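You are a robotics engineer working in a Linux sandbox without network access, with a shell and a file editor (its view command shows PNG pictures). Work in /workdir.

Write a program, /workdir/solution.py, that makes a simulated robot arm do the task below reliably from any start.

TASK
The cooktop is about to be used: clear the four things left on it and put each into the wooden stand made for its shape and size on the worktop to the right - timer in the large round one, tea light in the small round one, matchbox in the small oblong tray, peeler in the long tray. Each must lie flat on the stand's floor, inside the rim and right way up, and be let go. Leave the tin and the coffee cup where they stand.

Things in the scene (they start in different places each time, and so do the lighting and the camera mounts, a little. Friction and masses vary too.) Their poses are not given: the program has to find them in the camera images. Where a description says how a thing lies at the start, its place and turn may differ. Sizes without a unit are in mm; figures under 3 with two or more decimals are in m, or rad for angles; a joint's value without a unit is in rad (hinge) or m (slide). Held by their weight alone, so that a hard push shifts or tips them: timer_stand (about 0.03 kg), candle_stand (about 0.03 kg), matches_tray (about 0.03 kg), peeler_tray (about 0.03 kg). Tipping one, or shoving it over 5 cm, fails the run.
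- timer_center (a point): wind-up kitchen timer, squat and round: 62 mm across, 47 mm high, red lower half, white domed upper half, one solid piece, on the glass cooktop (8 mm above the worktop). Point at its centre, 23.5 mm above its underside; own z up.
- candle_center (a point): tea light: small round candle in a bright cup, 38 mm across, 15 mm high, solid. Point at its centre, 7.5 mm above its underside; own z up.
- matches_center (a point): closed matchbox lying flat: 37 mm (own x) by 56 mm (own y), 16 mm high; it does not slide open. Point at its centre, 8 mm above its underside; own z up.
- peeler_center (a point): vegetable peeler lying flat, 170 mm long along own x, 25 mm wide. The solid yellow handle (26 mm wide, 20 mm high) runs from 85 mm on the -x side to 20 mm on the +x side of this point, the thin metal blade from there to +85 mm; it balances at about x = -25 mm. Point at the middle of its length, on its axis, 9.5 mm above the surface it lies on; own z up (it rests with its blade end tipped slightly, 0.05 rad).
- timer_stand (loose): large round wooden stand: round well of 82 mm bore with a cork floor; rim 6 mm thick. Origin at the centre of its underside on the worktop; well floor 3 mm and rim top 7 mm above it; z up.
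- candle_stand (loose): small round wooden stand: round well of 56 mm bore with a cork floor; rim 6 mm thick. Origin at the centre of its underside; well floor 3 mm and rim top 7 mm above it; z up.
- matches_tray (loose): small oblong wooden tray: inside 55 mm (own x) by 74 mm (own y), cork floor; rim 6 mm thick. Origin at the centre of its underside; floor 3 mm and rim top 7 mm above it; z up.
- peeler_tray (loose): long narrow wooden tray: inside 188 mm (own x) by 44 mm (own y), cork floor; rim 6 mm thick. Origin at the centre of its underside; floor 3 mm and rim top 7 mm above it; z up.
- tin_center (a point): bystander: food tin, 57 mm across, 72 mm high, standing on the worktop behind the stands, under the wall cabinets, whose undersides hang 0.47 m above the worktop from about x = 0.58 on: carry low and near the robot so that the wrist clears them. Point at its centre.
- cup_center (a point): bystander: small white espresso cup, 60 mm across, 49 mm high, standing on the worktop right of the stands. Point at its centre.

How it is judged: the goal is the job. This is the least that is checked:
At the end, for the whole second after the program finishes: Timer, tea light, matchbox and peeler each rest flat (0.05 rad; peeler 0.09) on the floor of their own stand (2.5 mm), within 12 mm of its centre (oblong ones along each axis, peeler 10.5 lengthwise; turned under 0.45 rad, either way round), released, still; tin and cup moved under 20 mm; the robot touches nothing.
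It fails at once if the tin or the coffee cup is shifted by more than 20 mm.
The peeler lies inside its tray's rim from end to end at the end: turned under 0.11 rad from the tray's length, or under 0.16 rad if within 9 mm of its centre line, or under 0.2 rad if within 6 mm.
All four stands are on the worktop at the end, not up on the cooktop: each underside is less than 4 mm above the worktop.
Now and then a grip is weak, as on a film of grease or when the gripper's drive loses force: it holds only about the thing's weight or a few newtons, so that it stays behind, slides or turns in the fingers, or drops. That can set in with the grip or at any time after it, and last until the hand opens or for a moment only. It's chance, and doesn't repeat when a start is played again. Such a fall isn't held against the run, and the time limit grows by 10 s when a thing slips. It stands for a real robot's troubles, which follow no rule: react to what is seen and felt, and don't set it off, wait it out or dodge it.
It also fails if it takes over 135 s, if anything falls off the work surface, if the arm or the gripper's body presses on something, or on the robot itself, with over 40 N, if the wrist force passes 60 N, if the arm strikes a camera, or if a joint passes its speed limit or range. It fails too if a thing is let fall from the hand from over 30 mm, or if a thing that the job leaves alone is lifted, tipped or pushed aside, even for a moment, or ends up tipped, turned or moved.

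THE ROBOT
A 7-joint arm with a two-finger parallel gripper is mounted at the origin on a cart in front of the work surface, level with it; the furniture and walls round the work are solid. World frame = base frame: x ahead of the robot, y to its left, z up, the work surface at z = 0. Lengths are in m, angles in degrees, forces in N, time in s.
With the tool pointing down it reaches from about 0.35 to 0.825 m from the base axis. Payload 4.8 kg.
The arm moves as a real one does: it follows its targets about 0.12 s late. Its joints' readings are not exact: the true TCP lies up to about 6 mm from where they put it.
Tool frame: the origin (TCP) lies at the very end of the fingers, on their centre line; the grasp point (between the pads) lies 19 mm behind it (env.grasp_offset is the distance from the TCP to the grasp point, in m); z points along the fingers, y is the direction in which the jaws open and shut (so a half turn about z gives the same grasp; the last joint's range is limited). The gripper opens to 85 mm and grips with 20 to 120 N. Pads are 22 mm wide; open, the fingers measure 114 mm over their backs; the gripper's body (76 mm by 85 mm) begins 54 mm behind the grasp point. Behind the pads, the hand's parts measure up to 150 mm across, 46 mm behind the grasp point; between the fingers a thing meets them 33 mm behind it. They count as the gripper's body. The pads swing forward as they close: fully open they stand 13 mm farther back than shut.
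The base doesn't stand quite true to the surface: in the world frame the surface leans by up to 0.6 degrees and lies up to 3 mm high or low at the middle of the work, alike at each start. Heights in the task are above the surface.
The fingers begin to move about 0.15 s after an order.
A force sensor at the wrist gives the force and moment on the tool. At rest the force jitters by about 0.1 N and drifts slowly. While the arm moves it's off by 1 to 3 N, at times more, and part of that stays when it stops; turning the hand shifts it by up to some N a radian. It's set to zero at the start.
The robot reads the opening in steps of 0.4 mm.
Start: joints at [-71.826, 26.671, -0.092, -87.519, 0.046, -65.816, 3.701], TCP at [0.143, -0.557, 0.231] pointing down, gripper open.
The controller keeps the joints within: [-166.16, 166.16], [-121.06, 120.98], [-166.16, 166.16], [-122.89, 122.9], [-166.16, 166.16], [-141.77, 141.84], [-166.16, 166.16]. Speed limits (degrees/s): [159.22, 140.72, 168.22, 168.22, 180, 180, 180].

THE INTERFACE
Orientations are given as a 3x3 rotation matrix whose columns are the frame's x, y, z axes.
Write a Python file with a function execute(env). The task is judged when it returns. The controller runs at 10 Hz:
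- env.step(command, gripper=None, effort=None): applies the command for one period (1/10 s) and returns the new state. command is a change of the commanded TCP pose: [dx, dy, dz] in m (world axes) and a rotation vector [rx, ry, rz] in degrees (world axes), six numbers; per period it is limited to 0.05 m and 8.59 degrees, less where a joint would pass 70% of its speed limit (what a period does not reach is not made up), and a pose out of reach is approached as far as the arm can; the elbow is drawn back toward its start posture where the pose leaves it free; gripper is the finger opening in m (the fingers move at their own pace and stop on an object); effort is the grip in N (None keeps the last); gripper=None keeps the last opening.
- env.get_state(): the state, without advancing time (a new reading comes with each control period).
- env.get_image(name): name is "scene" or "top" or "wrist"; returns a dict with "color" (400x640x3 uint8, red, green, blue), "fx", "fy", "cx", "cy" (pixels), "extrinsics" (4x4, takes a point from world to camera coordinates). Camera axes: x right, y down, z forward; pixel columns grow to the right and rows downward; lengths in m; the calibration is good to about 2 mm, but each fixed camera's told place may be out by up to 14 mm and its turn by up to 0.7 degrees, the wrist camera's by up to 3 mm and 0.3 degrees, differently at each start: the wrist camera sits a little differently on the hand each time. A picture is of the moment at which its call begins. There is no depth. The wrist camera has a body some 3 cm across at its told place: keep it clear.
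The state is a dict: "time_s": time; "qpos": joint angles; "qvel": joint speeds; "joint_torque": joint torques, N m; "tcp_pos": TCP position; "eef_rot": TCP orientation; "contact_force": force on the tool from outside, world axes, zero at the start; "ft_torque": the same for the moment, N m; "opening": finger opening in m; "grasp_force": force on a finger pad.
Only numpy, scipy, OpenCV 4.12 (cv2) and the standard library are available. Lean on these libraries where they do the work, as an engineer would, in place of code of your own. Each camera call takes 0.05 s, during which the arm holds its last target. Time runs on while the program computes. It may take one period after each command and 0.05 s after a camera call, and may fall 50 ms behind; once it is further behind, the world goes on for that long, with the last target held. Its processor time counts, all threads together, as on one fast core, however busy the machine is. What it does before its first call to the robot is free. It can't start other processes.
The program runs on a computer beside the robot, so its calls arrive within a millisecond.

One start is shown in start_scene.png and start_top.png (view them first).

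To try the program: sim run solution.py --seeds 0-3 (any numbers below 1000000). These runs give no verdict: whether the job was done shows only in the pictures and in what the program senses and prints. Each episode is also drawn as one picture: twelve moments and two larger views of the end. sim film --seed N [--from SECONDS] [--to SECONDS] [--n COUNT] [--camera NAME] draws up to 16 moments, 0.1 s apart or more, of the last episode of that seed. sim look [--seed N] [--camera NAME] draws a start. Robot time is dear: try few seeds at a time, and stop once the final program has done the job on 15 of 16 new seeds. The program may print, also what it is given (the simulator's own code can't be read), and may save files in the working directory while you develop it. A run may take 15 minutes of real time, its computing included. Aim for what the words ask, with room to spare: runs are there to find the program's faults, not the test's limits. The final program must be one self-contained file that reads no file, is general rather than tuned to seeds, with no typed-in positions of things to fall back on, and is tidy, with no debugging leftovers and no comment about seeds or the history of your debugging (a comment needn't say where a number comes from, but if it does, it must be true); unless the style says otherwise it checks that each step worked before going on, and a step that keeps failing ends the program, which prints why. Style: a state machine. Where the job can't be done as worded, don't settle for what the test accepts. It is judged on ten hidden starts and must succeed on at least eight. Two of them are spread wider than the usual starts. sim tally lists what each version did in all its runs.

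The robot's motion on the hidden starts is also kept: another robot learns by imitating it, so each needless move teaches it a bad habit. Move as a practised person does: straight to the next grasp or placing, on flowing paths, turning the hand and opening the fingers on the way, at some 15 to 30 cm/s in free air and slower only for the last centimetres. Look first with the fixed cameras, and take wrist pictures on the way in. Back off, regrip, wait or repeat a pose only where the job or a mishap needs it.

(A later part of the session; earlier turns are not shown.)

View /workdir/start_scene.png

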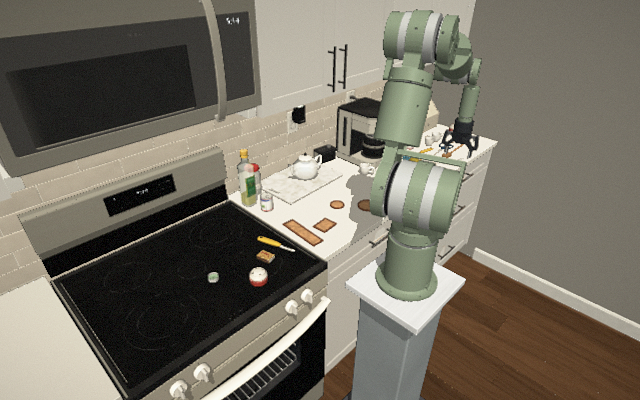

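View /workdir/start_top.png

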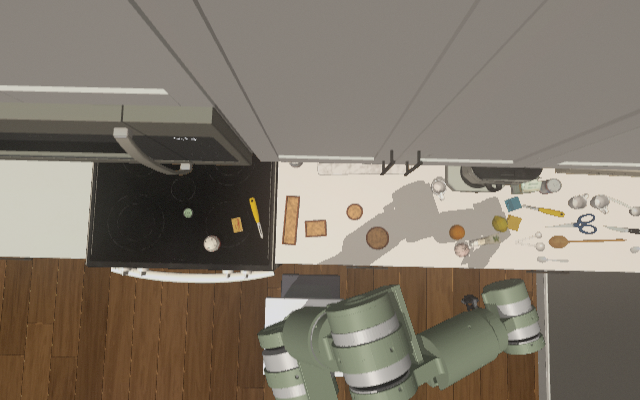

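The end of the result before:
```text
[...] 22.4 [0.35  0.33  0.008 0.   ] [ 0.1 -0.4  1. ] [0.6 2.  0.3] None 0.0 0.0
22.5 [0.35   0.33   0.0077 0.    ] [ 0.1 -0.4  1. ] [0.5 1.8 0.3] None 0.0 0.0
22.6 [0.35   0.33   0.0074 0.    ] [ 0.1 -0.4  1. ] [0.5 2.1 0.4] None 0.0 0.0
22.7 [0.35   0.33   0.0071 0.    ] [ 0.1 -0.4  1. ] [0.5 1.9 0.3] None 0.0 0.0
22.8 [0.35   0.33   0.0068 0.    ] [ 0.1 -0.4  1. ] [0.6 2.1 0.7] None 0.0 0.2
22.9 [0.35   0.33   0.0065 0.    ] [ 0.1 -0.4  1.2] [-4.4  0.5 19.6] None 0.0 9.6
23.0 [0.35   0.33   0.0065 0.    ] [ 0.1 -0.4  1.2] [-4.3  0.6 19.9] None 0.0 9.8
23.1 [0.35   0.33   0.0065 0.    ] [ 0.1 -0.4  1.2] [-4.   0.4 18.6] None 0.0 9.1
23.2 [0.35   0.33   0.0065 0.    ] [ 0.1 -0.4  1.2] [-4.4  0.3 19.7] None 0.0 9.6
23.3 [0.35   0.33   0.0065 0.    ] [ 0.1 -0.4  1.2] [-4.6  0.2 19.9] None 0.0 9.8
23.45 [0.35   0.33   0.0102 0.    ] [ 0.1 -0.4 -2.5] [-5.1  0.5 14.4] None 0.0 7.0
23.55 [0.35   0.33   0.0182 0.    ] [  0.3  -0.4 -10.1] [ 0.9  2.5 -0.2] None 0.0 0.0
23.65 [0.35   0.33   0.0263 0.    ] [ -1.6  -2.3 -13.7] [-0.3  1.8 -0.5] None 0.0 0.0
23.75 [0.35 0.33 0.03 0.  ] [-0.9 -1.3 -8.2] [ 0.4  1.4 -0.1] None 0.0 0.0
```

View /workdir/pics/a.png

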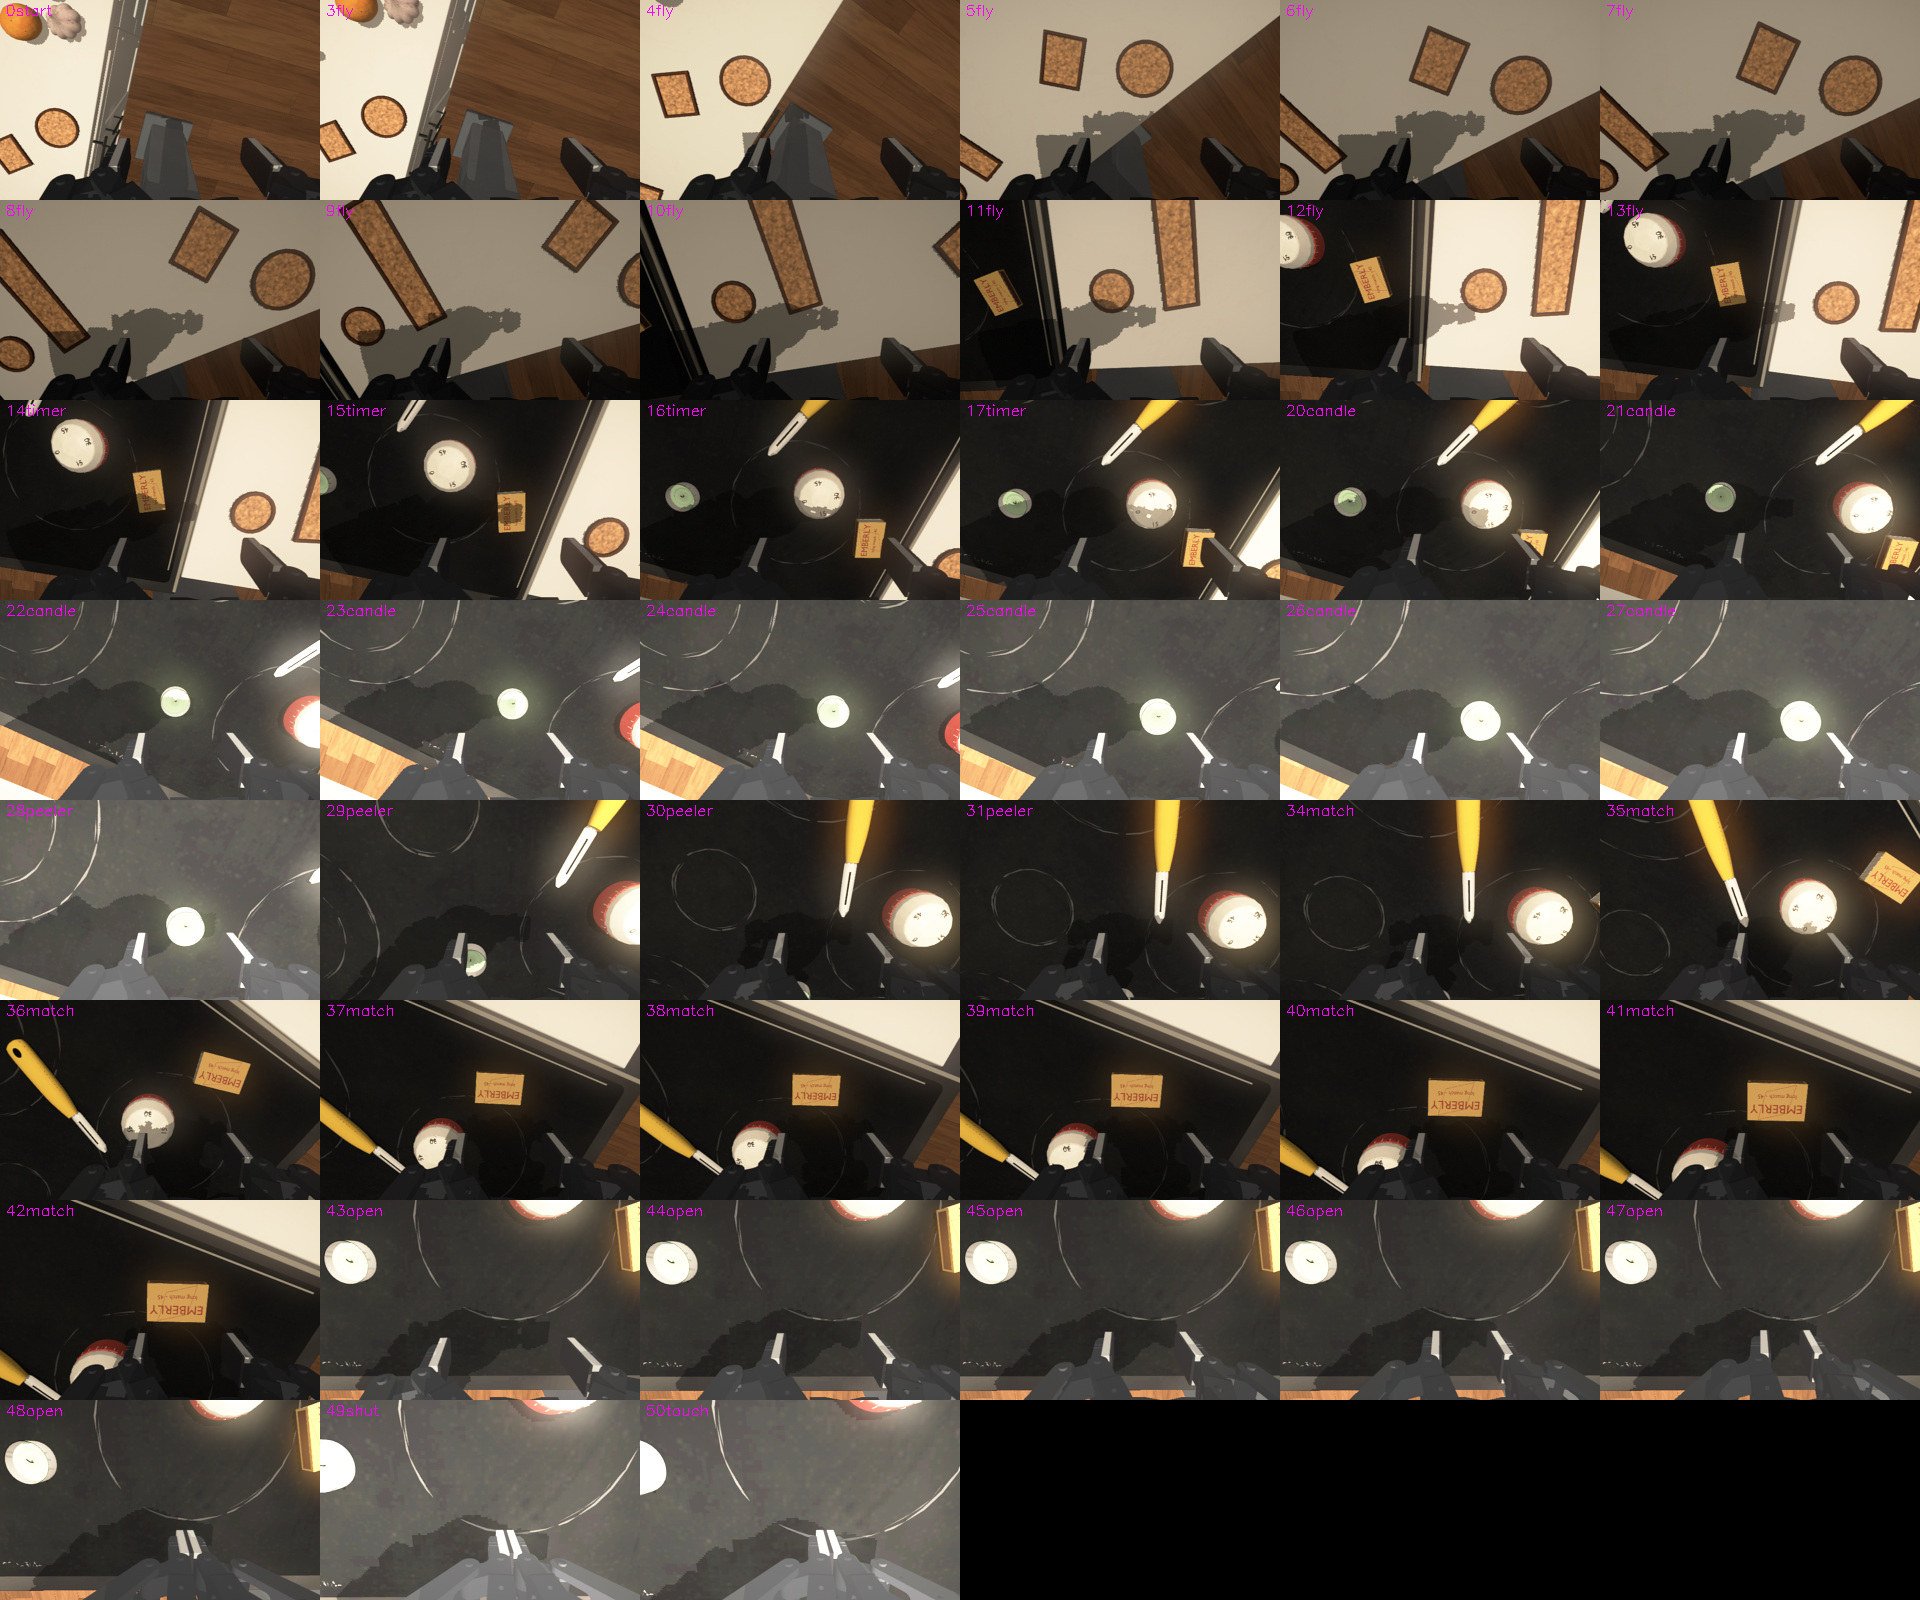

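```bash
cd /workdir; python3 - <<'E'
import pickle,cv2,numpy as np
L,I=pickle.load(open('/workdir/data/p2.pkl','rb'))
t=[I[k]['color'][...,::-1] for k in (11,13,17,21,26,31,36,42,44)]
cv2.imwrite('pics/a.png',np.vstack([np.hstack(t[i:i+3]) for i in range(0,9,3)]))
def c(k,x,y,w=160,z=4):return cv2.resize(I[k]['color'][y:y+w,x:x+w,::-1],None,fx=z,fy=z,interpolation=cv2.INTER_CUBIC)
cv2.imwrite('pics/b.png',np.vstack([np.hstack([c(11,230,100),c(21,390,130),c(21,160,110)]),np.hstack([c(36,10,60),c(35,470,80),c(44,0,50)])]))
E
```

View /workdir/pics/a.png

View /workdir/pics/b.png

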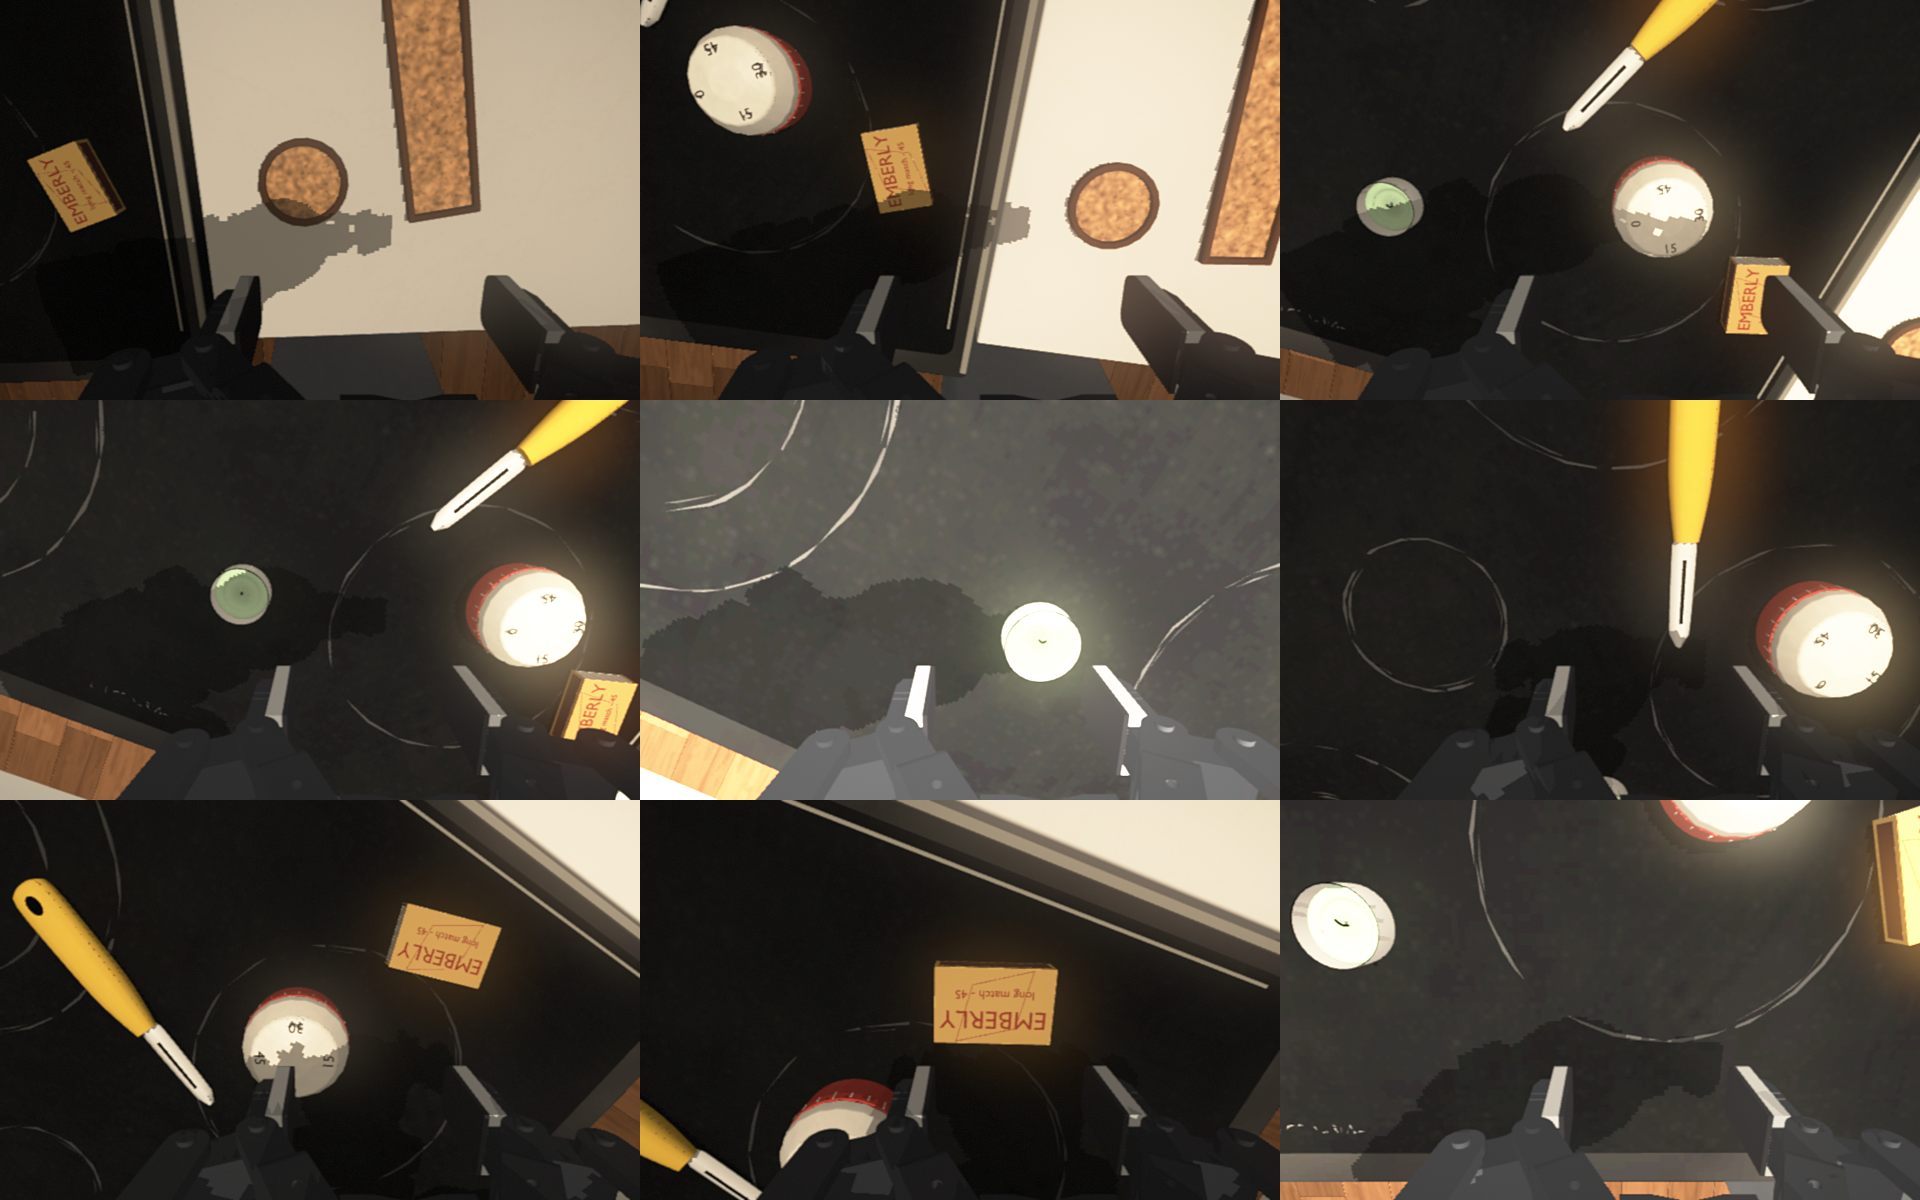

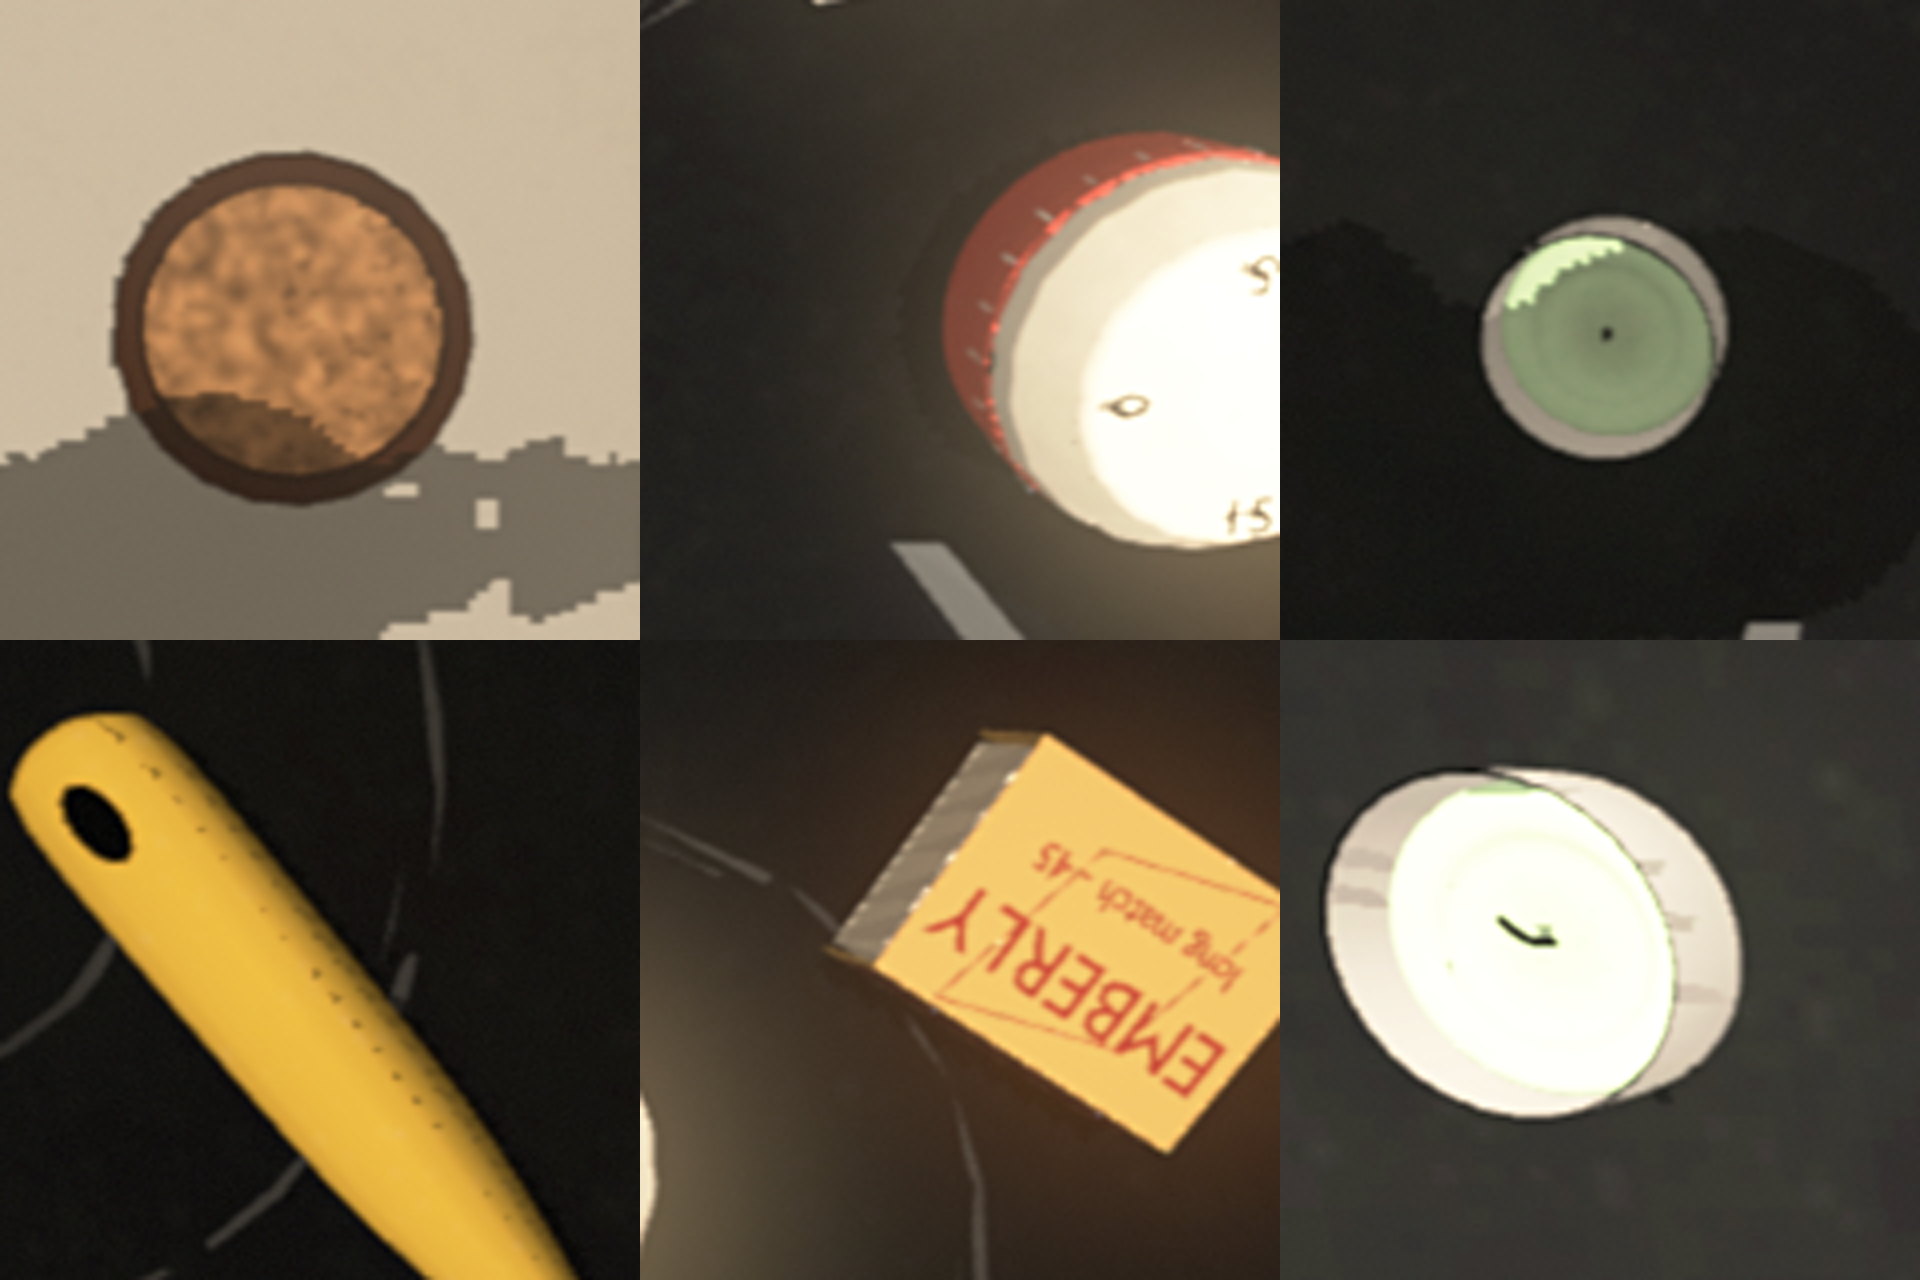

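```bash
cd /workdir; cat > dev/kin.py <<'E'
import pickle,cv2,numpy as np
from scipy.optimize import least_squares
from scipy.spatial.transform import Rotation as Rot
np.set_printoptions(precision=4,suppress=True,linewidth=200)
L,I=pickle.load(open('/workdir/data/p2.pkl','rb'))
ax=np.array([[0,0,1],[0,1,0],[0,0,1],[0,-1,0],[0,0,1],[0,-1,0],[0,0,1.]])
import itertools
best=[]
for sg in itertools.product([1,-1],repeat=4):
    a=ax.copy();a[2]*=sg[0];a[4]*=sg[1];a[6]*=sg[2];a[5]*=sg[3]
    E=[]
    for s in L[::5]:
        R=np.eye(3)
        for q,x in zip(s['qpos'],a):R=R@Rot.from_rotvec(x*q,degrees=True).as_matrix()
        E.append(R.T@s['eef_rot'])
    best.append((np.std(E,0).max(),sg,a))
best.sort(key=lambda t:t[0]);print([b[:2] for b in best[:3]]);a=best[0][2]
A=[];b=[]
def Rs(q):
    R=np.eye(3);o=[R]
    for qq,x in zip(q,a):R=R@Rot.from_rotvec(x*qq,degrees=True).as_matrix();o.append(R)
    return o
for s in L:
    o=Rs(s['qpos']);A.append(np.stack([o[0][:,2],o[2][:,2],o[4][:,2],o[7][:,2],o[3][:,0],o[4][:,0],o[6][:,0],o[1][:,1],o[1][:,0]],1));b.append(s['tcp_pos'])
A=np.vstack(A);b=np.concatenate(b);x=np.linalg.lstsq(A,b,rcond=None)[0];print(x,np.abs(A@x-b).max())
Q=np.array([s['qpos'] for s in L]);print(Q.min(0),Q.max(0))
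out=[]
for k in (18,19,32,33):
    c=I[k];im=c['color'][...,::-1].copy();im=cv2.resize(im,None,fx=3,fy=3,interpolation=cv2.INTER_CUBIC);p=c['state']['tcp_pos']
    def pr(P):
        q=c['extrinsics'][:3,:3]@P+c['extrinsics'][:3,3];return (int((q[0]/q[2]*c['fx']+c['cx']+.5)*3),int((q[1]/q[2]*c['fy']+c['cy']+.5)*3))
    for h in (0,.1,.2,.3,.35,.4,.45):cv2.circle(im,pr(p+[0,0,h]),3,(0,0,255),-1)
    for t in np.arange(0,6.28,.1):cv2.circle(im,pr(p+[.06*np.cos(t),.06*np.sin(t),x[3]]),1,(255,255,0),-1)
    u,v=pr(p+[0,0,.25]);out.append(im[max(v-280,0):max(v-280,0)+560,max(u-350,0):max(u-350,0)+700])
cv2.imwrite('pics/a.png',np.vstack([np.hstack(out[:2]),np.hstack(out[2:])]))
E
python3 dev/kin.py; mkdir -p data/look; for s in $(seq 0 39); do f=$(sim look --seed $s --camera wrist | cut -d' ' -f2); cp $f data/look/w$s.png; done; python3 -c "
import cv2,numpy as np
ims=[cv2.resize(cv2.imread('data/look/w%d.png'%i)[245:385,180:590],None,fx=1.5,fy=1.5,interpolation=cv2.INTER_CUBIC) for i in range(12)]
cv2.imwrite('pics/b.png',np.vstack([np.hstack(ims[i:i+3]) for i in range(0,12,3)]))"
```

View /workdir/pics/a.png

View /workdir/pics/b.png

```text
[(np.float64(3.510833468576701e-16), (1, 1, 1, 1)), (np.float64(0.13168134620702546), (1, -1, 1, 1)), (np.float64(0.1932407951862849), (-1, 1, 1, 1))]
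[ 0.6113  0.4141  0.4238  0.5361  0.0154  0.0412  0.0186 -0.0362  0.0463] 0.03817592035029371
[ -71.8256   15.2723  -16.4601 -121.271    -7.8241  -65.8155    0.8164] [ 51.7637  45.3711  10.7341 -78.3306  12.1261 -31.1023  92.2924]
```

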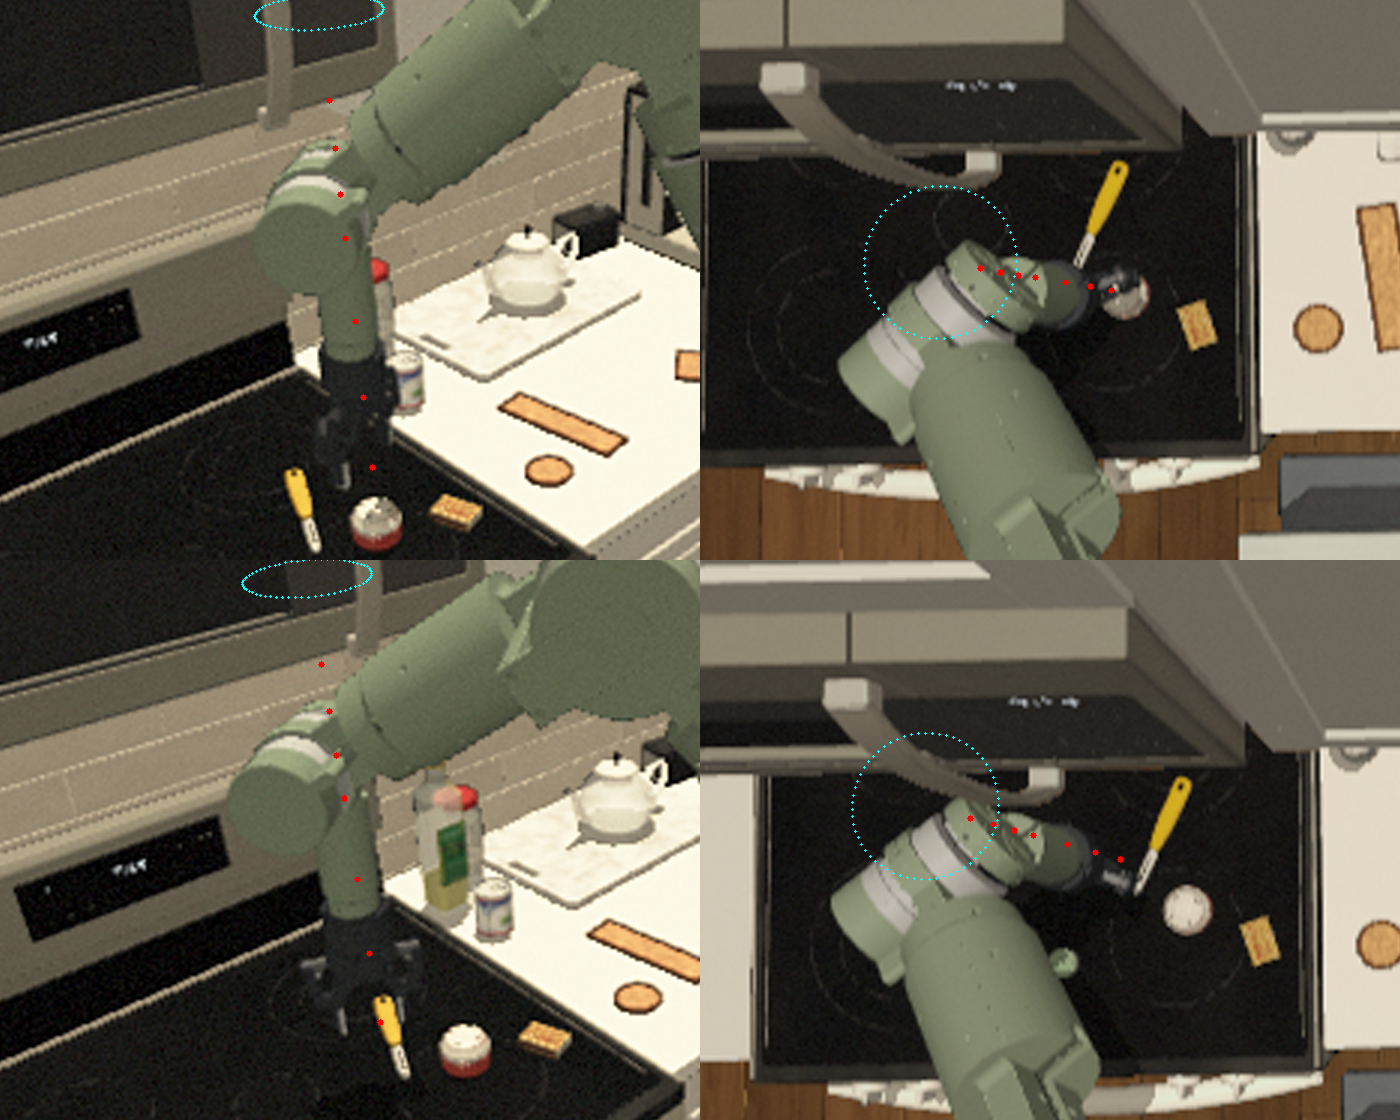

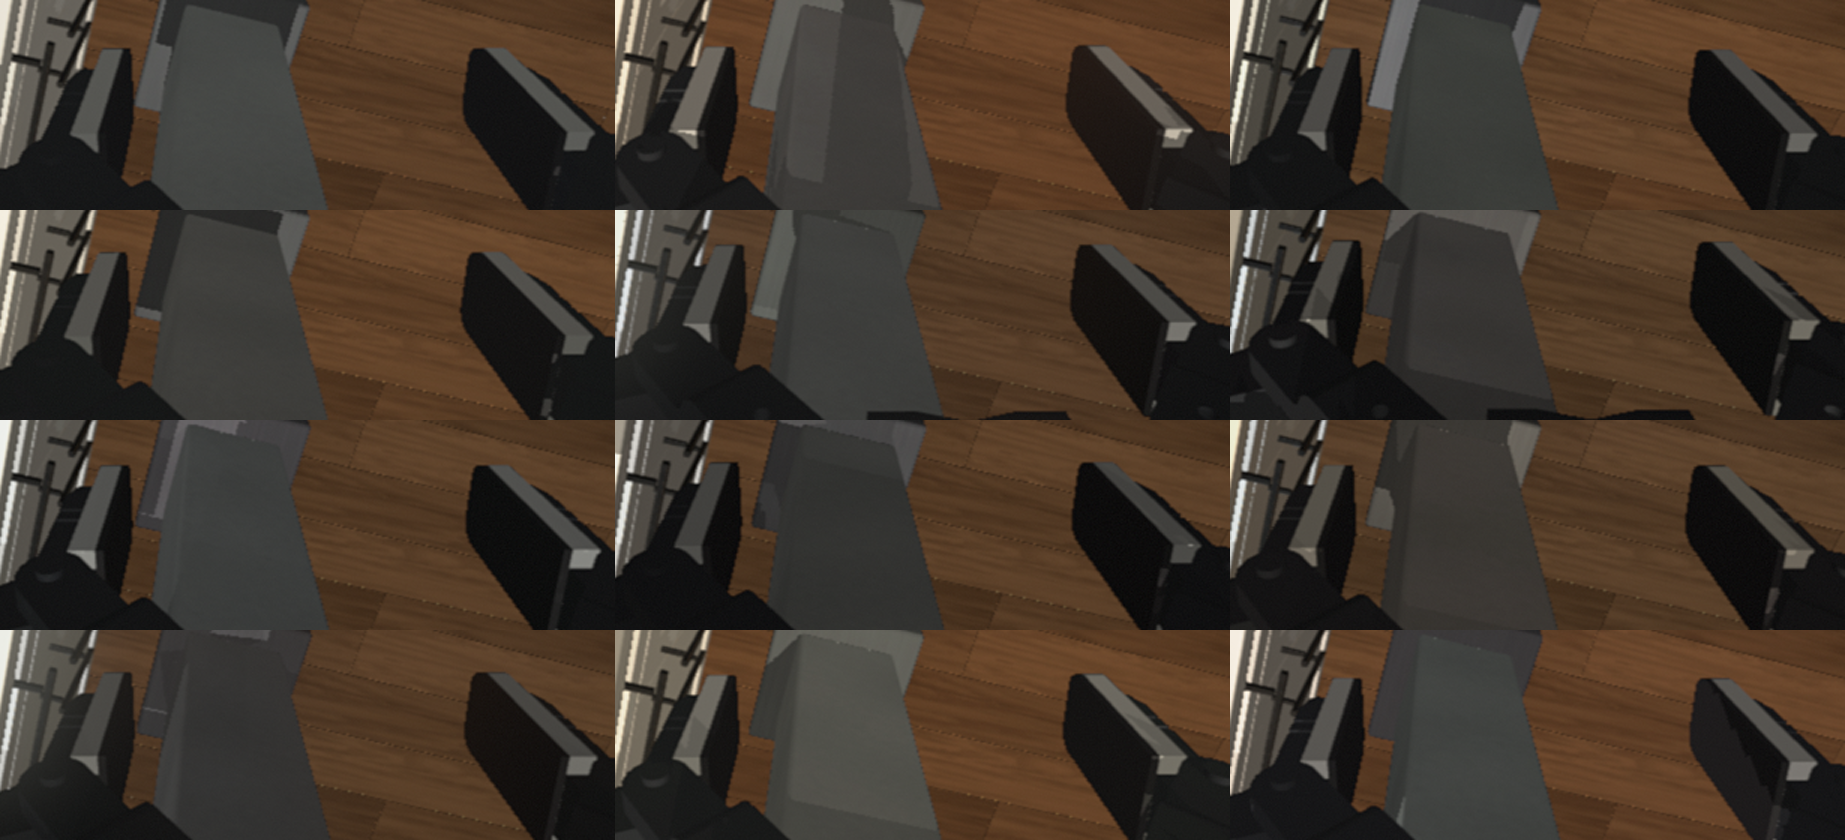

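```bash
cd /workdir; cat > dev/kin2.py <<'E'
import pickle,cv2,numpy as np
from scipy.spatial.transform import Rotation as Rot
np.set_printoptions(precision=4,suppress=True,linewidth=200)
L,I=pickle.load(open('/workdir/data/p2.pkl','rb'))
a=np.array([[0,0,1],[0,1,0],[0,0,1],[0,-1,0],[0,0,1],[0,-1,0],[0,0,1.]]);
def Rs(q):
    R=np.eye(3);o=[R]
    for qq,x in zip(q,a):R=R@Rot.from_rotvec(x*qq,degrees=True).as_matrix();o.append(R)
    return o
print(Rs(L[0]['qpos'])[7].T@L[0]['eef_rot'])
cols=[(0,2),(1,0),(1,1),(2,0),(2,2),(3,0),(3,1),(4,0),(4,2),(5,0),(5,1),(6,0),(6,2)]
def J(q):o=Rs(q);return np.stack([o[i][:,j] for i,j in cols],1)
A=np.vstack([J(s['qpos']) for s in L]);b=np.concatenate([s['tcp_pos'] for s in L]);x=np.linalg.lstsq(A,b,rcond=None)[0];print(list(zip(cols,x.round(4))),np.abs(A@x-b).max())
for s in L[:130:4]:print(s['cmd'],np.hypot(*s['cmd'][:2]).round(3),s['qpos'].round(1))
E
python3 dev/kin2.py; python3 -c "
import cv2;print(cv2.imread('data/look/w1.png').shape)"
```

```text
[[-1. -0.  0.]
 [ 0. -1.  0.]
 [-0.  0.  1.]]
[((0, 2), np.float64(0.3471)), ((1, 0), np.float64(-0.0)), ((1, 1), np.float64(0.1096)), ((2, 0), np.float64(0.0)), ((2, 2), np.float64(0.4634)), ((3, 0), np.float64(-0.0)), ((3, 1), np.float64(-0.0833)), ((4, 0), np.float64(-0.0)), ((4, 2), np.float64(0.4012)), ((5, 0), np.float64(0.0)), ((5, 1), np.float64(-0.0638)), ((6, 0), np.float64(-0.0)), ((6, 2), np.float64(0.3656))] 1.4432899320127035e-15
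[  0.1455  -0.5536   0.2296 -75.1104] 0.572 [-71.8  26.7  -0.1 -87.6   0.  -65.8   3.7]
[  0.2023  -0.497    0.2096 -65.0413] 0.537 [-66.8  23.9   0.8 -93.8  -0.2 -62.1   2.2]
[  0.2953  -0.4043   0.1768 -48.5565] 0.501 [ -55.8   20.8    3.6 -103.4   -1.4  -55.6    0.8]
[  0.3763  -0.3237   0.1484 -34.2103] 0.496 [ -44.3   20.8    7.1 -108.2   -3.2  -50.6    1. ]
[  0.4001  -0.2973   0.1399 -29.7596] 0.498 [ -38.5   22.8    7.8 -108.6   -3.9  -48.9    1.1]
[  0.4026  -0.2408   0.1387 -24.7408] 0.469 [ -33.8   21.4    6.5 -111.3   -3.3  -47.5    0.8]
[  0.4073  -0.1357   0.1363 -15.3944] 0.429 [ -23.1   17.5    6.4 -117.5   -2.9  -45.1    3.4]
[ 0.4127 -0.0143  0.1337 -4.6056] 0.413 [  -5.3   15.3    5.7 -121.2   -2.3  -43.4    8.5]
[0.4174 0.0908 0.1313 4.7408] 0.427 [   8.3   15.5    6.5 -121.2   -2.3  -43.3   14.2]
[0.4199 0.1473 0.1301 9.7596] 0.445 [  16.4   17.8    7.9 -118.2   -3.4  -44.    17.5]
[ 0.4299  0.1856  0.1278 12.16  ] 0.468 [  20.3   19.5    7.  -115.6   -3.5  -44.8   18.5]
[ 0.4561  0.2794  0.1222 17.84  ] 0.535 [  27.1   26.1    9.  -106.6   -5.3  -47.8   22.2]
[ 0.466  0.315  0.12  20.   ] 0.562 [  30.7   30.3    9.9 -100.    -6.4  -50.4   23.3]
[ 0.4591  0.3326  0.119  21.04  ] 0.567 [ 32.3  30.3   8.4 -99.2  -5.6 -50.6  22.7]
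[ 0.4232  0.4245  0.1135 26.48  ] 0.599 [ 39.6  33.1   9.1 -95.4  -6.1 -52.   26.5]
[ 0.4    0.484  0.11  30.   ] 0.628 [ 46.4  37.   10.7 -89.1  -7.8 -54.5  29.7]
[ 0.4    0.484  0.08  30.   ] 0.628 [ 47.5  38.5   9.4 -88.8  -7.7 -52.8  29.6]
[ 0.4    0.484  0.05  30.   ] 0.628 [ 48.6  42.    7.9 -89.7  -7.1 -48.8  29.2]
[ 0.4022  0.4824  0.0507 29.0737] 0.628 [ 49.3  42.3   6.9 -89.7  -6.3 -48.4  28.7]
[ 0.4429  0.453   0.0632 11.8503] 0.634 [ 48.5  42.9   3.4 -87.3  -3.1 -49.7  35.7]
[  0.5007   0.4112   0.081  -12.5831] 0.648 [ 45.3  44.2  -1.6 -82.4   1.2 -53.2  50.4]
[  0.53   0.39   0.09 -25.  ] 0.658 [ 42.4  45.4  -4.  -78.5   3.2 -56.2  61.5]
[  0.5279   0.3867   0.0902 -25.8854] 0.654 [ 41.4  45.2  -3.1 -78.3   2.6 -56.5  63.1]
[  0.4898   0.3276   0.0938 -41.9271] 0.589 [ 42.   41.2  -6.3 -86.    5.  -52.9  70.9]
[  0.4397   0.2499   0.0984 -62.9688] 0.506 [ 44.1  35.2 -13.2 -98.6  10.1 -47.3  84.1]
[  0.423    0.224    0.0979 -70.    ] 0.479 [  44.6   31.7  -16.5 -105.5   12.1  -44.4   91.7]
[  0.423    0.224    0.0658 -70.    ] 0.479 [  43.2   33.9  -14.4 -106.9   12.1  -40.9   92. ]
[  0.423   0.224   0.05  -70.   ] 0.479 [  41.9   35.8  -12.7 -107.9   12.1  -37.7   91.9]
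[  0.4176   0.2319   0.05   -64.8148] 0.478 [  41.5   35.6  -11.7 -108.3   10.9  -37.4   91.4]
[  0.3865   0.277    0.05   -35.    ] 0.476 [  42.1   33.1   -5.8 -111.     5.2  -36.2   77.7]
[ 0.3554  0.3221  0.05   -5.1852] 0.48 [  43.6   31.1    1.7 -113.5   -1.5  -35.5   58.8]
[0.35 0.33 0.05 0.  ] 0.481 [  44.9   30.7    3.6 -113.8   -3.2  -35.5   50.8]
[0.35 0.33 0.05 0.  ] 0.481 [  46.1   31.1    2.1 -113.3   -2.1  -35.5   49.7]
(400, 640, 3)
```

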